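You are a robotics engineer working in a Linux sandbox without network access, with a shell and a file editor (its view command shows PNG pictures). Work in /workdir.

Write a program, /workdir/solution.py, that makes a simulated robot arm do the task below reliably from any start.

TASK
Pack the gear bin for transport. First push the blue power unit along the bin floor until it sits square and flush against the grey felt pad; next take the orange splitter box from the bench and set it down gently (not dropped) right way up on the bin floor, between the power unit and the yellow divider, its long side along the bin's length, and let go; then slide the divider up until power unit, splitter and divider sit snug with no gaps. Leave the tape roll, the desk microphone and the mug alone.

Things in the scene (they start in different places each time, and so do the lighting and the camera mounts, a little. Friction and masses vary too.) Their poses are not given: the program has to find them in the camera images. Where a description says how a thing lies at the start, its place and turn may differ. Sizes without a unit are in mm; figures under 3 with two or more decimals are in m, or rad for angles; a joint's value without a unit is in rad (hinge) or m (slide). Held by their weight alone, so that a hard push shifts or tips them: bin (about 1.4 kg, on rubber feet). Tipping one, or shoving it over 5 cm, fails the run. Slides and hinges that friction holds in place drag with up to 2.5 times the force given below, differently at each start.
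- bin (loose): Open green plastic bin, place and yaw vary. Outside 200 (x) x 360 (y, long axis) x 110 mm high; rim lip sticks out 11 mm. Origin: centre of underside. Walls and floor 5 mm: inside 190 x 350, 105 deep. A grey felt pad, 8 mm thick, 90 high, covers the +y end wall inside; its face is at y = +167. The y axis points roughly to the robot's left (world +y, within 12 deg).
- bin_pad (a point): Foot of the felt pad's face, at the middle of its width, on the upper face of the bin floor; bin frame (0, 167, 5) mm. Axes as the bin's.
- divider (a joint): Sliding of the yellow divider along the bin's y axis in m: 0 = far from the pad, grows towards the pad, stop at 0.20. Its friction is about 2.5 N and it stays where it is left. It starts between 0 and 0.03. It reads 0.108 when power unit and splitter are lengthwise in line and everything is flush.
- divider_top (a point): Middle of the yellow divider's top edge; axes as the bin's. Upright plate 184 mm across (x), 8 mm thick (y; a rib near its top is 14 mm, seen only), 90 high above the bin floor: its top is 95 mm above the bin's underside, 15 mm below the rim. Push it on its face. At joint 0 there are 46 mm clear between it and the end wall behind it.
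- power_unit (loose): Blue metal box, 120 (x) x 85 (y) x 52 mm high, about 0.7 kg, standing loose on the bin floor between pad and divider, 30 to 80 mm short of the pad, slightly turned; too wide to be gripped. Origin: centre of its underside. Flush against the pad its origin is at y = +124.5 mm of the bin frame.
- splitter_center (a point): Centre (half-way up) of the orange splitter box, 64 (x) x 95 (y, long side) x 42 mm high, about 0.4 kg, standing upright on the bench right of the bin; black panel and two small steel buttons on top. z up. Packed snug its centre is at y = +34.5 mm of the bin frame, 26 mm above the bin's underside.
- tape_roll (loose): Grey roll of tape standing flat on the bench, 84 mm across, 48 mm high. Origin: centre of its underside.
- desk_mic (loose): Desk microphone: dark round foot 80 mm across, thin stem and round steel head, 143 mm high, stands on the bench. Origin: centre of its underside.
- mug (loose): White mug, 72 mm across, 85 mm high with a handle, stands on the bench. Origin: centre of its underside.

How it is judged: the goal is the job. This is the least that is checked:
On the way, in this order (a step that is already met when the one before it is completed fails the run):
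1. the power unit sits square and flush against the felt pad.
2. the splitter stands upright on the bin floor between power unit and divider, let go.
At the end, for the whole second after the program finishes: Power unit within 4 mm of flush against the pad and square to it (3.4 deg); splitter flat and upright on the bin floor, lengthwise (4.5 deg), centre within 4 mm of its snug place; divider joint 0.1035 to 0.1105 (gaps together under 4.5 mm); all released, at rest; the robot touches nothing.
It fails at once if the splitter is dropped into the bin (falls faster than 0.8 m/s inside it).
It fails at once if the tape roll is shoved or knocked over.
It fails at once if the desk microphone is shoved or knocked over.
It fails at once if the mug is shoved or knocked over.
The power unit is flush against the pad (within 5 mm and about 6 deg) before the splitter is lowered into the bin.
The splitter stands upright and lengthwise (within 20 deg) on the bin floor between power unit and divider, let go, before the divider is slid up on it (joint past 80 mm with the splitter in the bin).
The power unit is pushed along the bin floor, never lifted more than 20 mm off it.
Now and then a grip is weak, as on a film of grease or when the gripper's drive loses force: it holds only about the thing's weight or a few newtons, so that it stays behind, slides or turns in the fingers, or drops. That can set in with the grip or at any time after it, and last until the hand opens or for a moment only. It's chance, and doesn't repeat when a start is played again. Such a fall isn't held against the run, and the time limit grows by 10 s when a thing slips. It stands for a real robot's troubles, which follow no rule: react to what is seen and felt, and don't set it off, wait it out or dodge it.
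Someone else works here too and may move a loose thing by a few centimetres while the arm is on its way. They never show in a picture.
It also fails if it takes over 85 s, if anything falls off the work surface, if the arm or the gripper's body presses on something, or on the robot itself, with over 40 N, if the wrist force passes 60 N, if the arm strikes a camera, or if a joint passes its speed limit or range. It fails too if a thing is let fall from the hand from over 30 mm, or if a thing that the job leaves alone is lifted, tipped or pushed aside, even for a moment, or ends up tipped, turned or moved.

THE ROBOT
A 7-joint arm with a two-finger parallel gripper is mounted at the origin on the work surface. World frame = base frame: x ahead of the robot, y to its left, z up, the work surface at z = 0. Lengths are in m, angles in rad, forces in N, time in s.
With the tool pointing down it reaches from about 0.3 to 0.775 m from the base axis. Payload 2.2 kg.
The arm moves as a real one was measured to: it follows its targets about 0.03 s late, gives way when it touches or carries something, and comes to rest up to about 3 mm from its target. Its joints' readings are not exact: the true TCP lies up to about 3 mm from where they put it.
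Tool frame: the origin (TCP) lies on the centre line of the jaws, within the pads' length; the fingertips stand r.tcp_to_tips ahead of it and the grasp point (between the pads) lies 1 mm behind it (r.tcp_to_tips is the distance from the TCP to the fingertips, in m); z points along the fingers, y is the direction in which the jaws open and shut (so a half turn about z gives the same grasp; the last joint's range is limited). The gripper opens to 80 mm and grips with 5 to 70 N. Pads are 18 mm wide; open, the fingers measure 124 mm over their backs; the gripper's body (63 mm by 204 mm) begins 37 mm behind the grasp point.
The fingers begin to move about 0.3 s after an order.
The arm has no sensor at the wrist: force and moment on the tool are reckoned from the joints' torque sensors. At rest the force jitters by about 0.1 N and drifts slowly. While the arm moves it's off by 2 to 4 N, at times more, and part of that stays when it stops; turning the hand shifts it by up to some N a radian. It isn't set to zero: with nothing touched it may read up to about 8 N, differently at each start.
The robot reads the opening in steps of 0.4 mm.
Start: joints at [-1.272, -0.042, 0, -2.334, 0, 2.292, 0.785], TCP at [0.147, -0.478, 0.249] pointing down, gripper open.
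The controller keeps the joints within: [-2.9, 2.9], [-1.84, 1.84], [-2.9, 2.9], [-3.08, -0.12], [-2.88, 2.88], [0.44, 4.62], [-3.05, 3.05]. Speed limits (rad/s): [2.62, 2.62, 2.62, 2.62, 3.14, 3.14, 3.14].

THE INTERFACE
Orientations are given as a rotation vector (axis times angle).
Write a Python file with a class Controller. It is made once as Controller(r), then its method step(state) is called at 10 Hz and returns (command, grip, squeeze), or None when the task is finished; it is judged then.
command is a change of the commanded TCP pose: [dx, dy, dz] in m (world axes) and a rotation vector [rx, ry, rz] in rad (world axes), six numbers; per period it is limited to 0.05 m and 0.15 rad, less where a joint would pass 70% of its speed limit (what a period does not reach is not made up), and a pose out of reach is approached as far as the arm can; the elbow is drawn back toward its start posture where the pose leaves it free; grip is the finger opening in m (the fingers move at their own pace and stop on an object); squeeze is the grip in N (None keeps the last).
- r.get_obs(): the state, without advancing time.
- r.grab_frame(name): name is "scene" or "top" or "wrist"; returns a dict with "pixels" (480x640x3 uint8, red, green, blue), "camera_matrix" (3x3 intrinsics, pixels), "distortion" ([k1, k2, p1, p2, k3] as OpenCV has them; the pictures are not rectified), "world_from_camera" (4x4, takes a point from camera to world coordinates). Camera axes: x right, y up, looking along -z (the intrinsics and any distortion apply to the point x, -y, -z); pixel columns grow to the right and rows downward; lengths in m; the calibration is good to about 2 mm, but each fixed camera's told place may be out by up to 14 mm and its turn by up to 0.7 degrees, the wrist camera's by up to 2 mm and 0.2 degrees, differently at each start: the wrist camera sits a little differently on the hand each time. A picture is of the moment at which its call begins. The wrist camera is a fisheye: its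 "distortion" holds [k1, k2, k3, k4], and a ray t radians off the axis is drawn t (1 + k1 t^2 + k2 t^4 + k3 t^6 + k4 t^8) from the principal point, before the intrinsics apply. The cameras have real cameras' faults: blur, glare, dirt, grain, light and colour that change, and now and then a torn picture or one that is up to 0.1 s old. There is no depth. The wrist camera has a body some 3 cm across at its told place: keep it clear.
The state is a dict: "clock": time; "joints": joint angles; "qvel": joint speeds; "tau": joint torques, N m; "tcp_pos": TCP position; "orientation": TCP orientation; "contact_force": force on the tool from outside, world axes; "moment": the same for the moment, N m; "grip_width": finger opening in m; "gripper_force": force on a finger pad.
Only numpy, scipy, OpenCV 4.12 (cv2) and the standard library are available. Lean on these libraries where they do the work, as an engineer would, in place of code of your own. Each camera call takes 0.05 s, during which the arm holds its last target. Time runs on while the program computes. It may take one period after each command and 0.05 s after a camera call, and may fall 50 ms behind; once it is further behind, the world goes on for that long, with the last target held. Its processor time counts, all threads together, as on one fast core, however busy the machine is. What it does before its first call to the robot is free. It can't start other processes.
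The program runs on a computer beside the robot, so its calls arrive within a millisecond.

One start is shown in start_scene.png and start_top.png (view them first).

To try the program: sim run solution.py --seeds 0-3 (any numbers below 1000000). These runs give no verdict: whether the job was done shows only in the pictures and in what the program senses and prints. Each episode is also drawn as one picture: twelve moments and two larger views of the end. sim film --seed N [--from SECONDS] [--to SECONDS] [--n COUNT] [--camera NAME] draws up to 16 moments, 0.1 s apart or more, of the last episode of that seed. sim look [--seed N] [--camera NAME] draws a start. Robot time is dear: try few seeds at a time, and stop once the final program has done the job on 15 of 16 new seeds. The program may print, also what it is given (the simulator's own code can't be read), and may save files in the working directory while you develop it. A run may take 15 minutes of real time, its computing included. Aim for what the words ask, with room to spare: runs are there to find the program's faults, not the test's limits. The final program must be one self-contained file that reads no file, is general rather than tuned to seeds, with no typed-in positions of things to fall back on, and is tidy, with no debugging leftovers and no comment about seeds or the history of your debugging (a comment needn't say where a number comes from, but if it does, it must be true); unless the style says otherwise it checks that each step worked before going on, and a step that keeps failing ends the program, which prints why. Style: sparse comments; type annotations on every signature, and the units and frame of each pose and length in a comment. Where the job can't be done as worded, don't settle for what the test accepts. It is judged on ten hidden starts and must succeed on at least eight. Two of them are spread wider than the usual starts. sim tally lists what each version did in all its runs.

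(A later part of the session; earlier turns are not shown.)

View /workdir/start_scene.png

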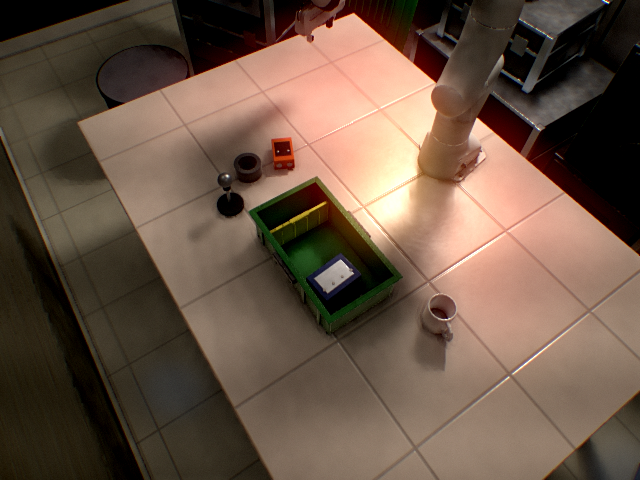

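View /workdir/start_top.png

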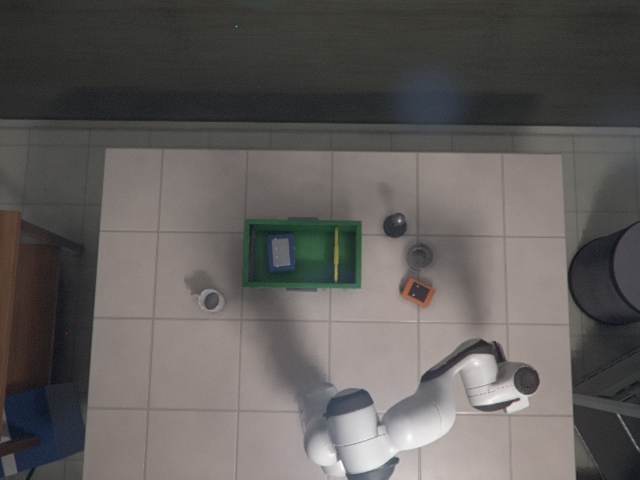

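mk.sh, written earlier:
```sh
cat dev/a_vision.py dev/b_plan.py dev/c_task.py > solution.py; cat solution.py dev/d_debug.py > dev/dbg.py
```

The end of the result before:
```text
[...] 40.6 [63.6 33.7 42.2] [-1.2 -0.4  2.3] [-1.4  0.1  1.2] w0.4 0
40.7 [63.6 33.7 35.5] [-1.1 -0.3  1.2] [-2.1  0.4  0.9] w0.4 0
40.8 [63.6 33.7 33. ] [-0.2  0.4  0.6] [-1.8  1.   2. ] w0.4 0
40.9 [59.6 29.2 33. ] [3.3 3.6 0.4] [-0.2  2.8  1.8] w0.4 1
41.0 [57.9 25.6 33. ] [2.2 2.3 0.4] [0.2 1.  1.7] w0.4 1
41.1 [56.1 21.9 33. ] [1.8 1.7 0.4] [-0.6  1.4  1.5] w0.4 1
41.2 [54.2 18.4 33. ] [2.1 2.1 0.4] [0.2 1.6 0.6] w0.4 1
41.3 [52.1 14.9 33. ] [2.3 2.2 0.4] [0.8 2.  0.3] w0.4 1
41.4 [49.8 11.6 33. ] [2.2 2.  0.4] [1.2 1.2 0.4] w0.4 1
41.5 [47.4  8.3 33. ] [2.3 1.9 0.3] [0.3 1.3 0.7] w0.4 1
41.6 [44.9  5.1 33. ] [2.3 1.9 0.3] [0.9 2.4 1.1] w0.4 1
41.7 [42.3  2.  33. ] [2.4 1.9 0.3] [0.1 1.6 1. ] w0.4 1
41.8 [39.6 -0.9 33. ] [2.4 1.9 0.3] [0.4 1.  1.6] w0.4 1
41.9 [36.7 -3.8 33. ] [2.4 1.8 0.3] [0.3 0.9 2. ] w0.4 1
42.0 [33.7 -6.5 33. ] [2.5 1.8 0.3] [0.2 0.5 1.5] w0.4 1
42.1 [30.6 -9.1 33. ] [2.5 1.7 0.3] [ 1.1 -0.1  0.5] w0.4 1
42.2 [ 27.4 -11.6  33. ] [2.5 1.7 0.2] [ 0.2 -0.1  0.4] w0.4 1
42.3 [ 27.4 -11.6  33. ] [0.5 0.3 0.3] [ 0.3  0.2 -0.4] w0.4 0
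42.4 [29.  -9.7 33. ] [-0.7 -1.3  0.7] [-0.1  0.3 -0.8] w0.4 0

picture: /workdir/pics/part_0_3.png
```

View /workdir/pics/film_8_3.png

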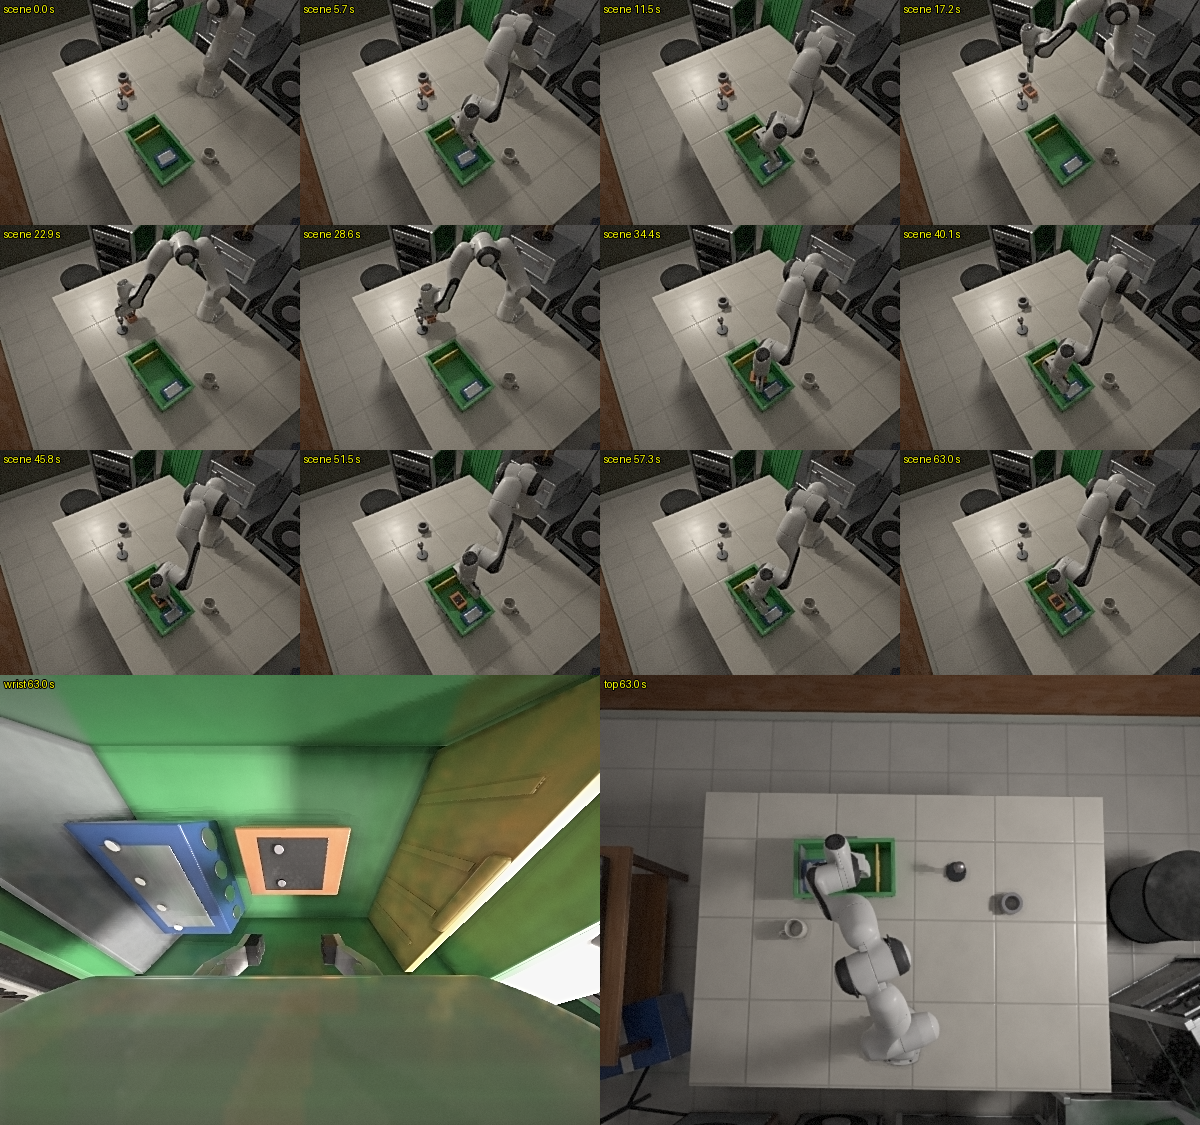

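```bash
cd /workdir; cat > dev/t3.py <<'E'
import sys,pickle;sys.path.insert(0,'.')
from solution import *
np.set_printoptions(precision=1,suppress=True,linewidth=170)
L=pickle.load(open(f'data/r_{sys.argv[1]}.pkl','rb'))
TOP=Shape(UNIT.colour,block(UNIT_SIZE-.001)[1::2]);FULL=Shape(UNIT.colour,block(UNIT_SIZE-.001))
ims=[]
for i,(t,cam,f,bl,B,S,at) in enumerate(L['frames']):
    if cam!='wrist':continue
    v=View(f,bl);p=np.linalg.inv(B)@at
    ims.append(cv2.putText(cv2.resize(f['pixels'][...,::-1],(480,360)),'%d %.1f'%(i,t),(5,20),0,.7,(0,255,255),2))
    if abs(p[1,3])<.15:
        if i==2: B=v.locate(BIN,B,.06,.15).at
        o=[]
        for sh in(UNIT,FULL,TOP):
            u=v.locate(sh,B@pose(0,.08,FLOOR_Z),.07,.45);o+=[planar(np.linalg.inv(B)@u.at)*[1e3,1e3,57.3],round(u.support,2)]
        print(i,round(t,1),*o)
    else:
        c=Clutter(S[:2,3]);c.add(v.without(apply(S,SPLITTER.points),apply(B,BIN.points)));print(i,round(t,1),np.ravel(c.places())*1e3,c.tape_votes.max(),c.mic_votes.max())
ims+=[ims[0]*0]*(-len(ims)%4)
cv2.imwrite('m.png',np.vstack([np.hstack(ims[k:k+4]) for k in range(0,len(ims),4)]))
E
python3 dev/t3.py 4
```

View /workdir/m.png

```text
2 3.9 [-12.2  65.7  -5.2] 0.99 [-12.3  66.4  -5.2] 0.97 [-12.3  66.4  -5.2] 0.7
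3 5.3 [-17.5  66.5  -5.4] 0.89 [-16.9  67.7  -5.5] 0.91 [-12.8  67.3  -5.1] 0.85
4 6.5 [-12.3  65.1  -5.3] 0.86 [-12.3  66.   -5.2] 0.97 [-12.3  65.7  -5.1] 0.76
5 7.8 [-17.   66.1  -5.3] 0.91 [-16.4  67.2  -5.4] 0.93 [-12.6  66.9  -5. ] 0.8
6 14.2 [-16.  123.   -0.2] 0.97 [-16.2 123.9  -0. ] 1.0 [-16.2 123.9  -0. ] 0.71
7 16.9 [ 468.1 -421.3  592.1 -209.3] 0.4927395 0.94249964
8 18.7 [ 466.4 -421.1  590.4 -211.1] 0.49143493 0.7050843
9 19.9 [ 467.2 -421.4  589.2 -211.4] 0.46079844 0.7436947
10 21.3 [ 467.4 -421.9  589.4 -215.9] 0.21278751 0.38287485
11 25.3 [ 465.2 -421.4  589.2 -211.4] 0.46264994 0.6860925
12 26.1 [ 465.6 -421.   589.6 -211. ] 0.51501703 0.66875213
13 27.3 [ 747.7 -316.3  465.7 -368.3] 0.17049113 0.45311198
14 33.0 [ 50.9 179.2  -0.2] 0.51 [ 51.7 181.   -0.3] 0.52 [ 51.7 180.9  -0.3] 0.66
15 38.8 [-16.1 123.4  -0.3] 0.87 [-16.3 124.7  -0. ] 0.88 [-16.3 124.8  -0.1] 0.74
16 43.7 [-16.7 122.8  -0.1] 0.85 [-16.9 124.    0.1] 0.88 [-16.9 124.1   0.1] 0.75
17 47.8 [-16.3 123.   -0.2] 0.9 [-16.5 124.2   0.2] 0.91 [-16.5 124.3   0.1] 0.74
18 51.6 [-16.7 122.9  -0.1] 0.87 [-17.  124.1   0.1] 0.89 [-16.9 124.2   0.1] 0.74
19 55.1 [-16.5 123.1  -0.2] 0.9 [-16.7 124.3   0.1] 0.9 [-16.7 124.4   0. ] 0.75
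20 58.8 [-16.6 122.9  -0.1] 0.88 [-16.8 124.1   0.1] 0.89 [-16.8 124.3   0.1] 0.75
```

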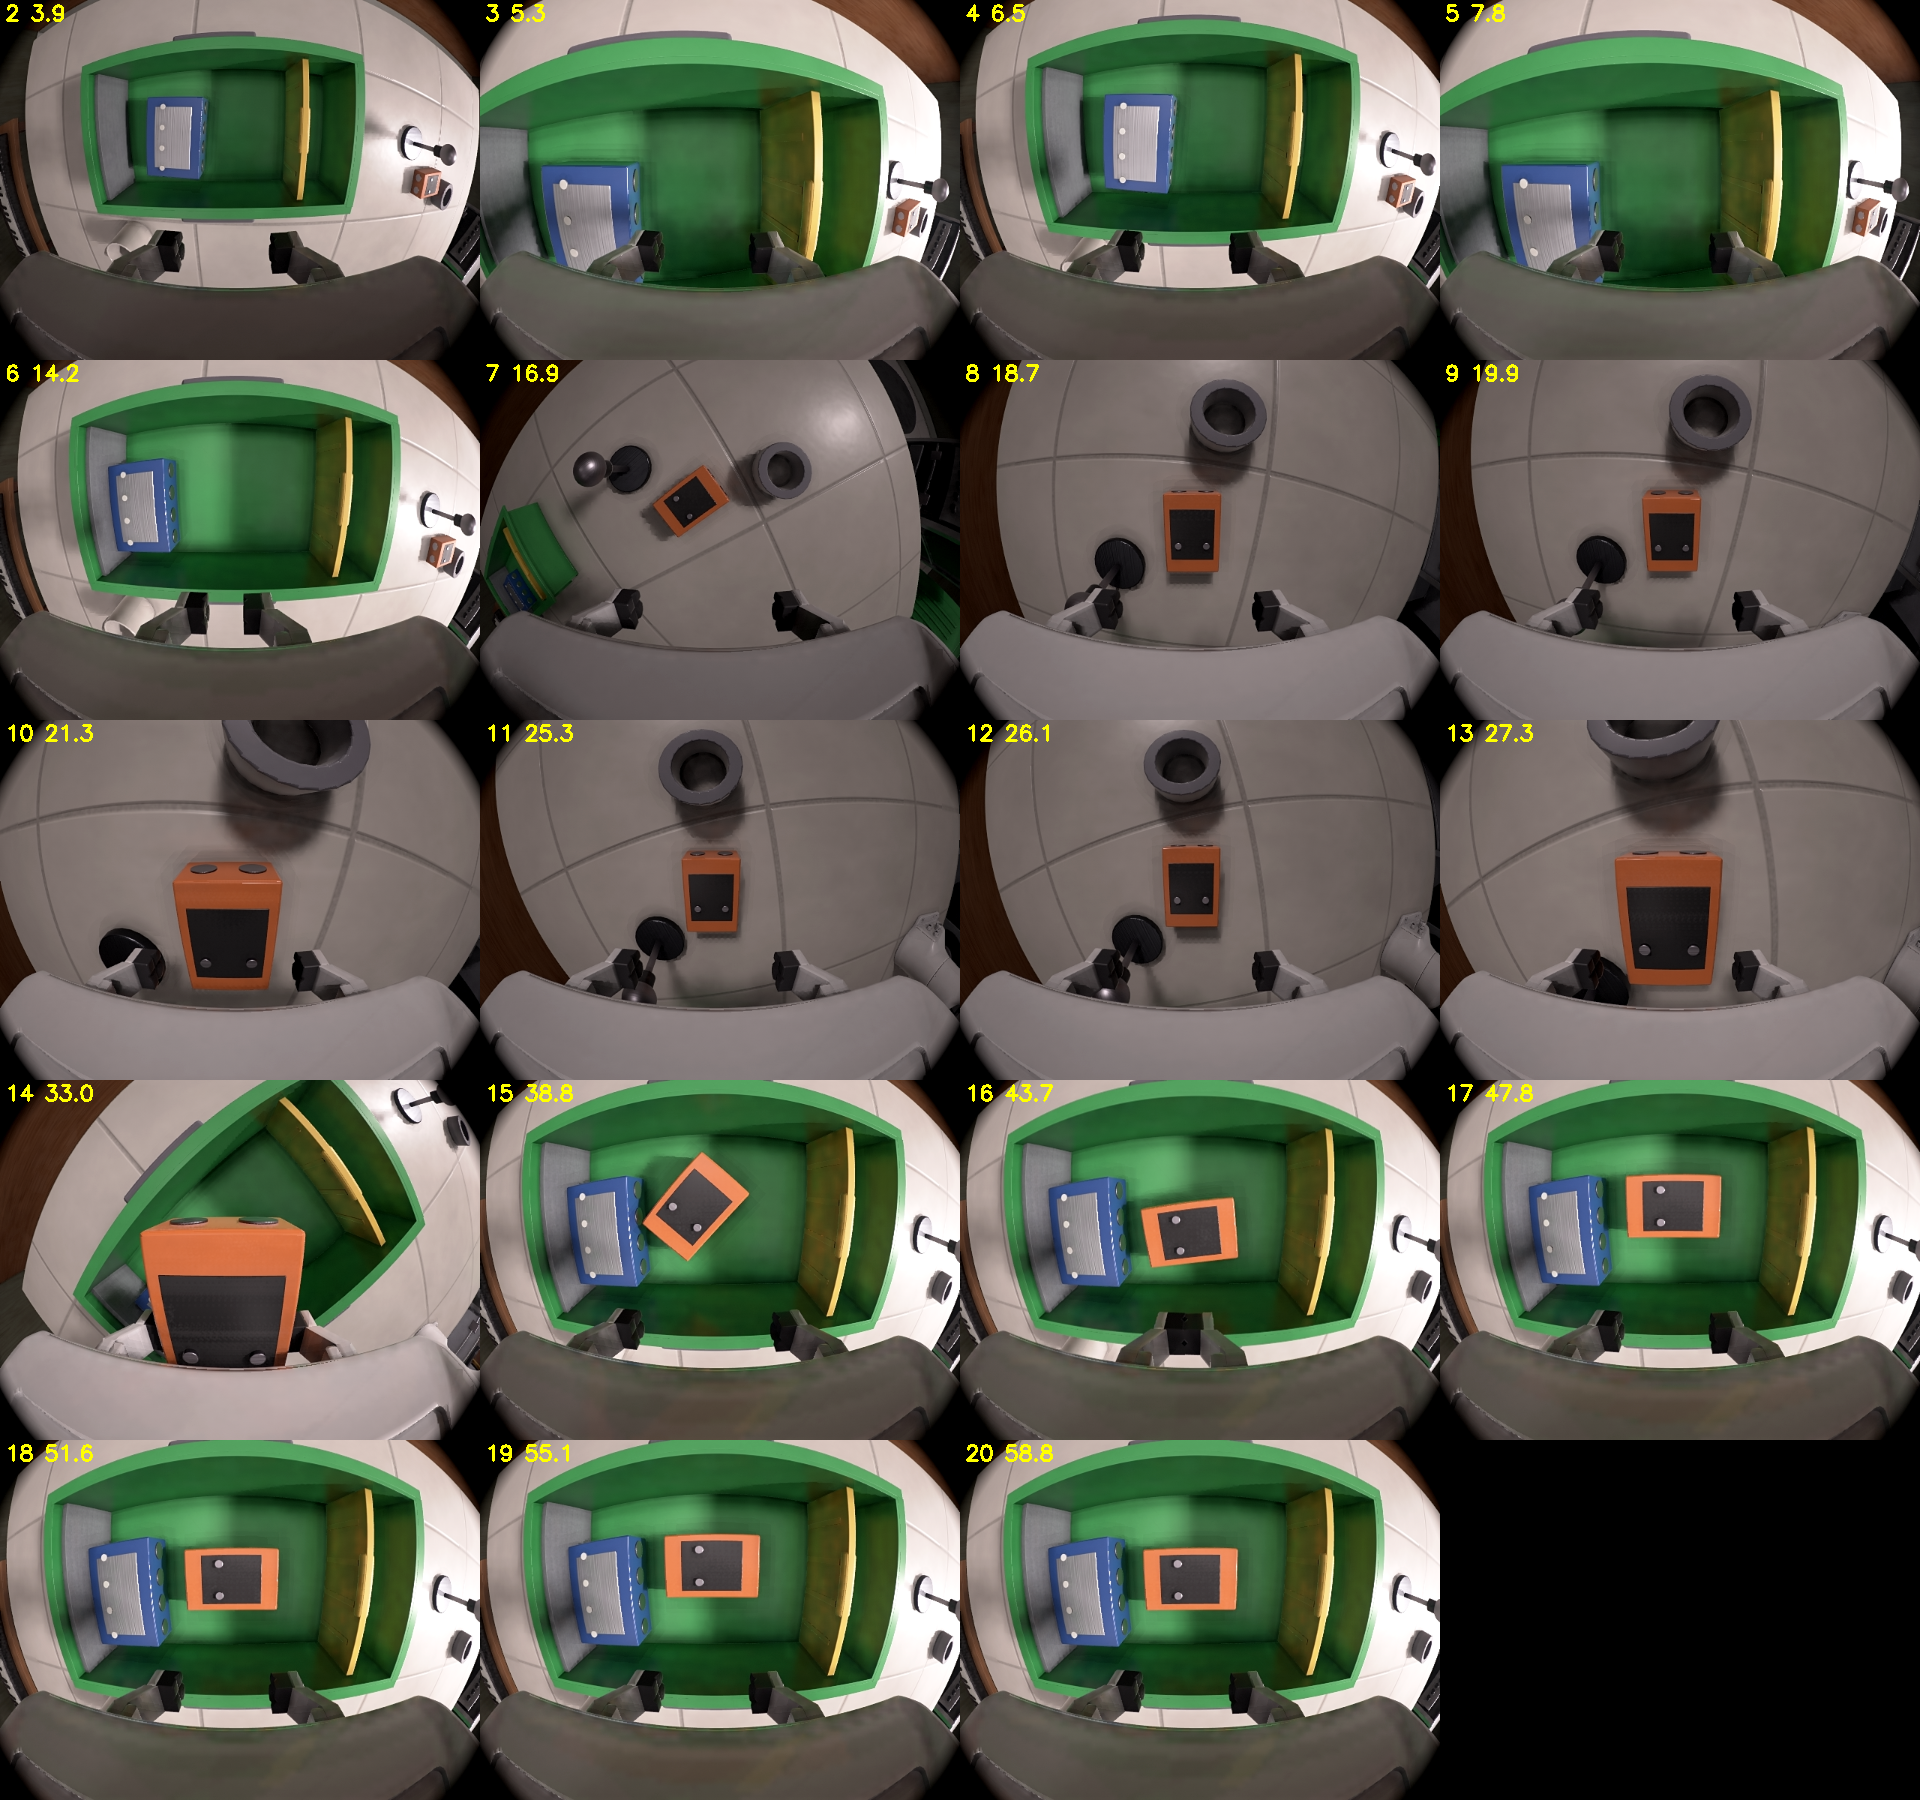

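```bash
cd /workdir; python3 - <<'E'
def sub(fn,*pairs):
    s=open(fn).read()
    for a,b in pairs:
        assert s.count(a)==1,(a,s.count(a)); s=s.replace(a,b)
    open(fn,'w').write(s)
sub('dev/a_vision.py',
("UNIT = Shape((0.0, -1.0, 1.0), block(UNIT_SIZE))","UNIT_TOP = Shape((0.0, -1.0, 1.0), block(UNIT_SIZE - BEVEL)[1::2])"),
("make the splitter look","make the two boxes look"),
('''    def add(self, view: View) -> None:
        self.tape_votes += self.rings(view, TAPE_HEIGHT, (TAPE_RADIUS, TAPE_BORE_RADIUS), False)
        self.mic_votes += self.rings(view, MIC_FOOT_HEIGHT, (MIC_FOOT_RADIUS,), True)
        self.mic_votes += 0.5 * self.rings(view, MIC_HEAD_Z, (MIC_HEAD_RADIUS,), False)
''','''    def add(self, view: View, weight: float = 1.0) -> None:
        tape = self.rings(view, TAPE_HEIGHT, (TAPE_RADIUS, TAPE_BORE_RADIUS), False)
        foot = self.rings(view, MIC_FOOT_HEIGHT, (MIC_FOOT_RADIUS,), True)
        head = self.rings(view, MIC_HEAD_Z, (MIC_HEAD_RADIUS,), False)
        self.tape_votes += weight * tape
        self.mic_votes += weight * (foot + 0.5 * head)
'''))
sub('dev/b_plan.py',
("PIVOT_BEHIND = 0.062","PIVOT_BEHIND = 0.046"),
("NUDGE_X = 0.076  # m, bin frame: as near to a wall as the fingertips go","NUDGE_X = 0.081  # m, bin frame: as near to a wall as the fingertips go\nNUDGE_STANDOFF = 0.013  # m from the leaning fingertips to the face they touch"),
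("(0.010, 0.002), (0.024","(0.010, 0.005), (0.024"),
("def turning_stroke(start: Array, side: int, y_range: tuple[float, float]) -> list[Array]:","def turning_stroke(start: Array, side: int, y_range: tuple[float, float], far_x: float) -> list[Array]:"),
("with the hand's y kept within `y_range` (m).","with the hand's y within `y_range` and the splitter within `far_x` (m)."),
("abs(turn) - 0.3, 0.04","abs(turn) - 0.15, 0.05"),
("side * 0.006, side * sense","side * NUDGE_STANDOFF, side * sense"),
("> NUDGE_X - 0.004","> far_x"),
("SPLITTER_SIZE[0] / 2 + 0.0065","SPLITTER_SIZE[0] / 2 + NUDGE_STANDOFF"),
("0.037 * np.tan(abs(turn)) + 0.005","0.037 * np.tan(abs(turn)) + 0.004"),
("0.055 * abs(turn)","PIVOT_BEHIND * abs(turn)"),
("abs(first) > NUDGE_X + 0.004 or","abs(first) > NUDGE_X + 0.002 or"),
("for tip_x in (first, last)]","\n            for tip_x in (np.clip(first, -NUDGE_X, NUDGE_X), last)]"),
("pitch=side * LEAN) \n","pitch=side * LEAN)\n"),
("@ self.target, limit=np.inf)\n\n    def slide","@ self.target, 0.2, np.inf)\n\n    def slide"),
)
s=open('dev/c_task.py').read()
s=s.replace("view.locate(UNIT,","view.locate(UNIT_TOP,").replace("GOOD_FIT = 0.5","GOOD_FIT = 0.45").replace("apply(self.bin, BIN.points)))\n        yield from arm.rise","apply(self.bin, BIN.points)), 0.3)\n        yield from arm.rise")
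a=s.index("    def bring_splitter");b=s.index("    def pick_splitter")
s=s[:a]+'''    def bring_splitter(self) -> Steps:
        for _ in range(4):
            self.arm.opening = GRASP_OPENING
            held, mic = yield from self.pick_splitter()
            if (yield from self.place_splitter(held, mic)):
                return
            if (yield from self.find_fallen()):
                return
        raise Failure("the splitter keeps slipping from the fingers")

    def find_fallen(self) -> Steps:
        """Find the splitter again after a slip. True if it stands on the bin floor."""
        arm = self.arm
        arm.carrying = False
        arm.opening = GRASP_OPENING
        near = pose(*arm.at[:2, 3], self.bin[2, 3])
        yield from arm.rise(OVER_ALL)
        if self.in_bin(near)[1] > -0.26:
            yield from self.inspect_bin()
            fit = self.bin_view.locate(SPLITTER, self.bin @ pose(0, -0.01, FLOOR_Z), 0.07, 1.6)
            x, y, _ = self.in_bin(fit.at)
            if fit.support > 0.6 and abs(x) < WALL_X and self.divider_face < y < UNIT_FACE_Y:
                return True
        yield from arm.go(self.view_of(near))
        fit, _ = yield from self.see("fallen splitter", lambda v: v.locate(SPLITTER, near, 0.19, 1.6))
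        self.splitter = fit.at
        return False

    @staticmethod
    def view_of(at: Array) -> Array:
        """World hand pose from which the camera overlooks the bench round the world pose `at`."""
        return hand(at[0, 3], at[1, 3], 0.23, -0.5) @ pose(-0.06)

'''+s[b:]
s=s.replace("arm.go(pose(*self.splitter[:2, 3]) @ hand(0, 0, 0.23, -0.5) @ pose(-0.06))","arm.go(self.view_of(self.splitter))")
a=s.index("    def measure_held");b=s.index("    def inspect_splitter")
s=s[:a]+'''    def check_grip(self, view: View, held: Array) -> Array:
        """The hand's pose in the splitter's frame, which may have slid or swung from `held`."""
        pads = self.arm.at @ pose(z=-PAD_BEHIND_TIPS)
        splitter = pose(z=PAD_BEHIND_TIPS) @ np.linalg.inv(held)
        fits = [view.fit(SPLITTER, lambda v: pads @ pose(*v[:3], pitch=v[3]) @ splitter, np.array(guess))
                for guess in ([0.0, 0, 0, 0], [0.0, 0, 0.008, 0.3], [0.0, 0, 0.008, -0.3])]
        fit = max(fits, key=lambda f: f.support)
        return np.linalg.inv(fit.at) @ self.arm.at if fit.support > GOOD_FIT else held

    def set_down(self, held: Array, surface: float) -> Steps:
        """Lower the splitter until it stands flat at height `surface` (m, world frame) and let go.

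        `held` is the hand's pose in its frame. Returns False if it meets something higher up.
        """
        arm = self.arm
        top = arm.target

        def at(z: float) -> Array:
            return pose(z=surface + z - top[2, 3]) @ top

        touching = apply(np.linalg.inv(held), block(SPLITTER_SIZE))[:, 2].max()
        standing = (held @ pose(z=-PAD_BEHIND_TIPS))[2, 3] - PAD_BEHIND_TIPS
        free = yield from arm.move(at(touching + 0.008), 0.17, limit=9.0)
        if not free and not arm.dropped and arm.at[2, 3] > surface + SPLITTER_SIZE[2]:
            yield from arm.move(top, 0.17, np.inf)
            return False
        if free:
            if touching > standing + 0.003:
                arm.squeeze = 8.0  # lets a tilted splitter swing level as it lands
            yield from arm.wait(0.2)
            yield from arm.slide(at(standing - 0.008), 0.015, arm.force, 6.0)
        arm.carrying = False
        yield from arm.fingers(0.076)
        return True

    def place_splitter(self, held: Array, mic: Array) -> Steps:
        """Carry it over and stand it diagonally in the bin; False if it slipped on the way.

        `held` is the hand's pose in the splitter's frame, `mic` an x, y (m) in the world frame.
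        """
        arm = self.arm
        heading = PLACE_TURN + hand_coordinates(held)[3]
        start = arm.target[:2, 3]
        way = (self.bin @ pose(0, PLACE_Y))[:2, 3] - start
        passing = start + way * np.clip((mic - start) @ way / (way @ way), 0, 1)
        height = held[2, 3] + (0.160 if np.linalg.norm(passing - mic) < 0.11 else RIM_Z + 0.020)
        yield from arm.move(pose(z=height - arm.target[2, 3]) @ arm.target, 0.2)
        if arm.dropped:
            return False
        yield from arm.wait(PERIOD)
        lifted = self.check_grip(arm.view(), held)
        if np.abs(apply(held @ np.linalg.inv(lifted) - np.eye(4), SPLITTER.points)).max() > 0.009:
            yield from self.set_down(lifted, self.bin[2, 3])
            return False
        for _ in range(2):
            over = hand(0, PLACE_Y + held[1, 3] * np.cos(PLACE_TURN), height, heading)
            yield from arm.go(self.bin @ over)
            if arm.dropped:
                return False
            view = arm.view()
            held = self.check_grip(view, held)
            load = apply(arm.at @ np.linalg.inv(held), SPLITTER.points)
            fit = view.without(load).locate(BIN, self.bin, 0.05, 0.15)
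            if fit.support > GOOD_FIT and np.abs(self.in_bin(fit.at) * [1, 1, 0.1]).max() > 0.003:
                self.bin = fit.at
                yield from arm.go(self.bin @ over)
            if (yield from self.set_down(held, self.bin[2, 3] + FLOOR_Z)):
                yield from arm.rise(OVER_RIM)
                return True
        raise Failure("something in the bin is in the splitter's way")

'''+s[b:]
a=s.index("            path = squaring_stroke");b=s.index("            yield from self.nudge")
s=s[:a]+'''            path = squaring_stroke(start, 1 if x > 0 else -1, y_range) if abs(turn) < 0.45 else []
            arm.opening = 0.05 if path else 0.0
            for far_x in (0.068, WALL_X):
                if len(path) < 2:
                    path = max((turning_stroke(start, side, y_range, far_x) for side in (1, -1)), key=len)
            if len(path) < 2:
                if abs(turn) < 0.25:
                    return  # out of the fingers' reach, but straight enough for the divider to square
                raise Failure("the fingers cannot get beside the splitter to turn it")
'''+s[b:]
open('dev/c_task.py','w').write(s)
sub('dev/b_plan.py',("    pad = 0.009\n    return hand(0, along, SPLITTER_SIZE[2] - depth + pad, side * np.pi / 2, pitch) @ pose(z=pad)","    pads = hand(0, along, SPLITTER_SIZE[2] - depth + PAD_BEHIND_TIPS, side * np.pi / 2, pitch)\n    return pads @ pose(z=PAD_BEHIND_TIPS)"))
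sub('dev/a_vision.py',("MAX_OPENING = 0.080","PAD_BEHIND_TIPS = 0.009\nMAX_OPENING = 0.080"))
s=open('dev/d_debug.py').read()
a=s.index("_mh = ");b=s.index("_see = ")
s=s[:a]+'''_mh = Controller.check_grip
def _mh2(s, v, h):
    r = _mh(s, v, h); print(_t(), 'held', hand_coordinates(r) * [1e3,1e3,1e3,57.3,57.3,57.3], 'NOFIT' if r is h else ''); return r
Controller.check_grip = _mh2
_ob = obstacles
def obstacles(b, tape, mic, near):
    print(_t(), '   tape', tape * 1e3, 'mic', mic * 1e3, 'splitter', near[:2] * 1e3); return _ob(b, tape, mic, near)
'''+s[b:]
open('dev/d_debug.py','w').write(s)
E
sh dev/mk.sh; sim run dev/dbg.py --seeds 3,4,12,41
```

```text
seed 3: ran (54.14 s, 0.59 s of it while the program computed)
  peaks (forces smoothed over 0.04 s; joint_speed as a share of its limit): {'wrist_N': 11.73, 'joint_speed': 0.48}; upsets: ['splitter was moved 25 mm at 13.0 s']
  printed:
      3.9 bin [582.6 221.4   2.1] z 0.8 unit [-12.3  66.1  -5.2] div 13.4
      3.9 > stroke_unit
      8.9 > open_divider
     11.8 bin [582.6 221.3   2.1] z 0.6 unit [-16.3 124.3  -0.1] div 1.9
     11.8 > pick_splitter
     14.5    tape [ 468.1 -421.3] mic [ 592.1 -209.3] splitter [ 490.4 -277.1]
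     14.5 grasp [  5.  18. -90.  -0.] room -1.9
     14.5 grasp [  1.2  21.1 -90.   -7.4] room 14.2
     16.2    tape [ 468.1 -421.3] mic [ 590.1 -211.3] splitter [ 489.4 -278. ]
     19.0 closed True [ 488.8 -277.9    6.8] w 63.6
     19.0 > shift_splitter
     21.6    tape [ 468.1 -421.3] mic [ 590.1 -211.3] splitter [ 490.8 -276.7]
     21.6 grasp [ 10.  18. -90.  -0.] room 18.0
     22.5    tape [ 466.1 -421.3] mic [ 590.1 -211.3] splitter [ 490.8 -276.1]
     25.1 closed True [ 490.3 -275.8  -13. ] w 63.6
     25.1 > place_splitter
     26.4 held [  0.4   8.   13.8 -90.    5.7   0. ] 
     29.7 held [  0.7   9.1  15.6 -90.    2.7   0. ] 
     34.8 bin [582.7 221.6   1.9] z 0.6 unit [-17.  124.3   0.1] div 1.5
     34.8    splitter [ 6.1 17.5 48.4]
     34.8 > nudge
     39.9 bin [582.7 221.4   1.9] z 0.5 unit [-17.  124.3   0.1] div 1.5
     39.9    splitter [-15.    6.    9.9]
     39.9 > nudge
     43.8 bin [582.6 221.4   1.9] z 0.5 unit [-16.9 124.3   0. ] div 1.5
     43.8    splitter [1.3 1.6 0.1]
     43.8 > close_divider
     52.6 bin [582.8 221.2   1.9] z 0.4 unit [-17.  124.3   0.1] div 106.7
     52.6    splitter [ 1.  33.7  0.3]
    Packed.
     52.6 log data/r_5.pkl
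seed 4: ran (53.52 s, 0.57 s of it while the program computed)
  peaks (forces smoothed over 0.04 s; joint_speed as a share of its limit): {'wrist_N': 10.36, 'joint_speed': 0.48}
  printed:
      0.0 weak fit bin 0.50 frame 0
      3.5 bin [603.3  78.3  -9.3] z -2.0 unit [ 3.4 63.2 -4.9] div 13.9
      3.5 > stroke_unit
      8.7 > open_divider
     11.7 bin [604.5  82.3  -9.3] z -1.9 unit [ -0.6 124.4  -0.1] div -1.0
     11.7 > pick_splitter
     13.4    tape [ 507.2 -377.8] mic [ 441.2 -203.8] splitter [ 547.  -184.4]
     13.4 grasp [ 10.  18. -90.  -0.] room -17.4
     13.4 grasp [-27.5  22.2 -90.  -29.8] room 14.5
     15.3    tape [ 507.2 -377.8] mic [ 441.2 -203.8] splitter [ 546.5 -183.3]
     18.4 closed True [ 545.7 -182.2    9.9] w 63.6
     18.4 > shift_splitter
     21.1    tape [ 507.2 -377.8] mic [ 441.2 -205.8] splitter [ 596.5 -175.8]
     21.1 grasp [ 10.  18. -90.  -0.] room 21.3
     22.5    tape [ 507.2 -377.8] mic [ 441.2 -205.8] splitter [ 595.6 -177.1]
     25.1 closed True [ 595.1 -177.3   -9.9] w 63.6
     25.1 > place_splitter
     26.2 held [  0.4   9.   14.9 -90.    3.6   0. ] 
     28.8 held [  0.5  11.   16.7 -90.    1.    0. ] 
     34.2 bin [604.7  82.7  -9.5] z -1.9 unit [ -1.1 124.3   0. ] div -1.6
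     34.2    splitter [ 7.2 16.2 48.2]
     34.2 > nudge
     39.4 bin [604.7  82.6  -9.5] z -2.0 unit [ -1.1 124.4   0.1] div -1.5
     39.4    splitter [-15.7   5.    5.5]
     39.4 > nudge
     43.2 bin [604.6  82.5  -9.5] z -2.0 unit [ -1.1 124.3   0. ] div -1.6
     43.2    splitter [2.1 3.2 0.4]
     43.2 > close_divider
     52.1 bin [604.6  82.4  -9.5] z -2.1 unit [ -1.  124.4   0. ] div 106.8
     52.1    splitter [ 1.8 33.8  0.3]
    Packed.
     52.1 log data/r_6.pkl
seed 12: ran (60.83 s, 0.57 s of it while the program computed)
  peaks (forces smoothed over 0.04 s; joint_speed as a share of its limit): {'wrist_N': 10.53, 'joint_speed': 0.61}
  printed:
      3.3 bin [481.1  70.9  -7.3] z 0.5 unit [-4.5 55.7 -5.7] div 18.9
      3.3 > stroke_unit
      8.7 > open_divider
     11.8 bin [481.8  73.5  -7.3] z 1.0 unit [ -9.2 124.3   0.1] div -0.6
     11.8 > pick_splitter
     13.6    tape [ 512.6 -371.1] mic [ 624.6 -241.1] splitter [ 502.5 -247.5]
     13.6 grasp [ 10.  18. -90.  -0.] room -3.6
     13.6 grasp [-21.7  21.3 -90.  -14.9] room 12.7
     15.6    tape [ 512.6 -371.1] mic [ 622.6 -243.1] splitter [ 501.1 -248.9]
     18.5 closed True [ 500.5 -248.1   -3.9] w 63.6
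     18.5 > shift_splitter
     20.9    tape [ 512.6 -371.1] mic [ 622.6 -243.1] splitter [ 477.6 -246. ]
     20.9 grasp [ 10.  18. -90.  -0.] room 19.5
     22.2    tape [ 512.6 -371.1] mic [ 622.6 -243.1] splitter [ 477.4 -245. ]
     24.8 closed True [ 476.8 -244.8   -3.6] w 63.6
     24.8 > place_splitter
     25.2 MOVE STOPPED [ 0.5  2.8 -1.4] 0.04503
     25.2 > find_fallen
     27.4 > pick_splitter
     27.8    tape [ 514.1 -371. ] mic [ 624.1 -241. ] splitter [ 480.2 -245.1]
     27.8 grasp [ 10.  18. -90.  -0.] room 18.4
     29.3    tape [ 512.1 -371. ] mic [ 622.1 -241. ] splitter [ 478.6 -245.3]
     31.9 closed True [ 478.  -245.1   -3.5] w 63.6
     31.9 > place_splitter
     33.0 held [  0.2   7.   11.4 -90.    8.    0. ] 
     35.6 > find_fallen
     38.2 > pick_splitter
     38.6    tape [ 513.2 -370.7] mic [ 625.2 -240.7] splitter [ 479.3 -244.7]
     38.6 grasp [ 10.  18. -90.  -0.] room 20.4
     40.1    tape [ 513.2 -370.7] mic [ 623.2 -242.7] splitter [ 477.7 -245. ]
     42.7 closed True [ 477.1 -244.7   -3.5] w 63.6
     42.7 > place_splitter
     43.8 held [  0.2   7.2  11.9 -90.    7.5   0. ] 
     46.3 > find_fallen
     48.9 > pick_splitter
     49.4    tape [ 514.4 -370.3] mic [ 624.4 -240.3] splitter [ 478.4 -244.3]
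     49.4 grasp [ 10.  18. -90.  -0.] room 20.4
     50.8    tape [ 514.4 -370.3] mic [ 622.4 -242.3] splitter [ 476.9 -244.6]
     53.4 closed True [ 476.3 -244.3   -3.4] w 63.6
     53.4 > place_splitter
     54.5 held [  0.3   7.   12.  -90.    8.    0. ] 
     57.0 > find_fallen
    Stopped: the splitter keeps slipping from the fingers.
     59.5 log data/r_8.pkl
seed 41: ran (53.63 s, 0.28 s of it while the program computed)
  peaks (forces smoothed over 0.04 s; joint_speed as a share of its limit): {'wrist_N': 8.71, 'joint_speed': 0.46}; upsets: ['splitter was moved 15 mm at 4.1 s']
  printed:
      3.6 bin [600.6 113.5   7.6] z 0.9 unit [10.5 62.2  1.5] div 9.9
      3.6 > stroke_unit
      8.8 > open_divider
     11.7 bin [599.6 115.8   7.7] z 1.0 unit [ 12.1 124.7  -0.2] div -0.5
     11.7 > pick_splitter
     13.3    tape [ 498.8 -380.7] mic [ 446.8 -208.7] splitter [ 593.1 -178.9]
     13.3 grasp [  5.  18. -90.  -0.] room 13.9
     14.7    tape [ 498.8 -380.7] mic [ 448.8 -208.7] splitter [ 592.6 -179.2]
     17.6 closed True [ 589.6 -175.7   38.9] w 63.6
     17.6 > place_splitter
     18.7 held [  0.2   6.5  11.9 -90.    7.9   0. ] 
     21.1 > find_fallen
     23.1 > pick_splitter
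     23.6    tape [ 499.5 -379. ] mic [ 447.5 -209. ] splitter [ 591.6 -179. ]
     23.6 grasp [  5.  18. -90.  -0.] room 13.9
     24.6    tape [ 497.5 -379. ] mic [ 447.5 -209. ] splitter [ 591.  -179.3]
     27.2 closed True [ 587.9 -175.9   38.9] w 63.6
     27.2 > place_splitter
     28.3 held [  0.2   6.3  11.8 -90.    8.1   0. ] 
     30.8 > find_fallen
     32.9 > pick_splitter
     33.4    tape [ 497.9 -379.1] mic [ 447.9 -209.1] splitter [ 590.  -179.1]
     33.4 grasp [  5.  18. -90.  -0.] room 14.0
     34.4    tape [ 497.9 -379.1] mic [ 447.9 -209.1] splitter [ 589.4 -179.4]
     37.0 closed True [ 586.3 -175.9   39. ] w 63.6
     37.0 > place_splitter
     38.1 held [  0.1   6.1  11.7 -90.    8.2   0. ] 
     40.5 > find_fallen
     42.5 > pick_splitter
     43.0    tape [ 498.2 -379.2] mic [ 446.2 -209.2] splitter [ 588.2 -179.2]
     43.0 grasp [  5.  18. -90.  -0.] room 14.4
     43.9    tape [ 498.2 -379.2] mic [ 448.2 -209.2] splitter [ 587.6 -179.4]
     46.5 closed True [ 584.5 -176.    39.1] w 63.6
     46.5 > place_splitter
     47.6 held [  0.    6.3  11.4 -90.    7.8   0. ] 
     50.2 > find_fallen
    Stopped: the splitter keeps slipping from the fingers.
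     52.3 log data/r_7.pkl
seed 3 drawn, picture: /workdir/pics/film_12_3.png
seed 4 drawn, picture: /workdir/pics/film_12_4.png
seed 12 drawn, picture: /workdir/pics/film_12_12.png
seed 41 drawn, picture: /workdir/pics/film_12_41.png
4 run
```

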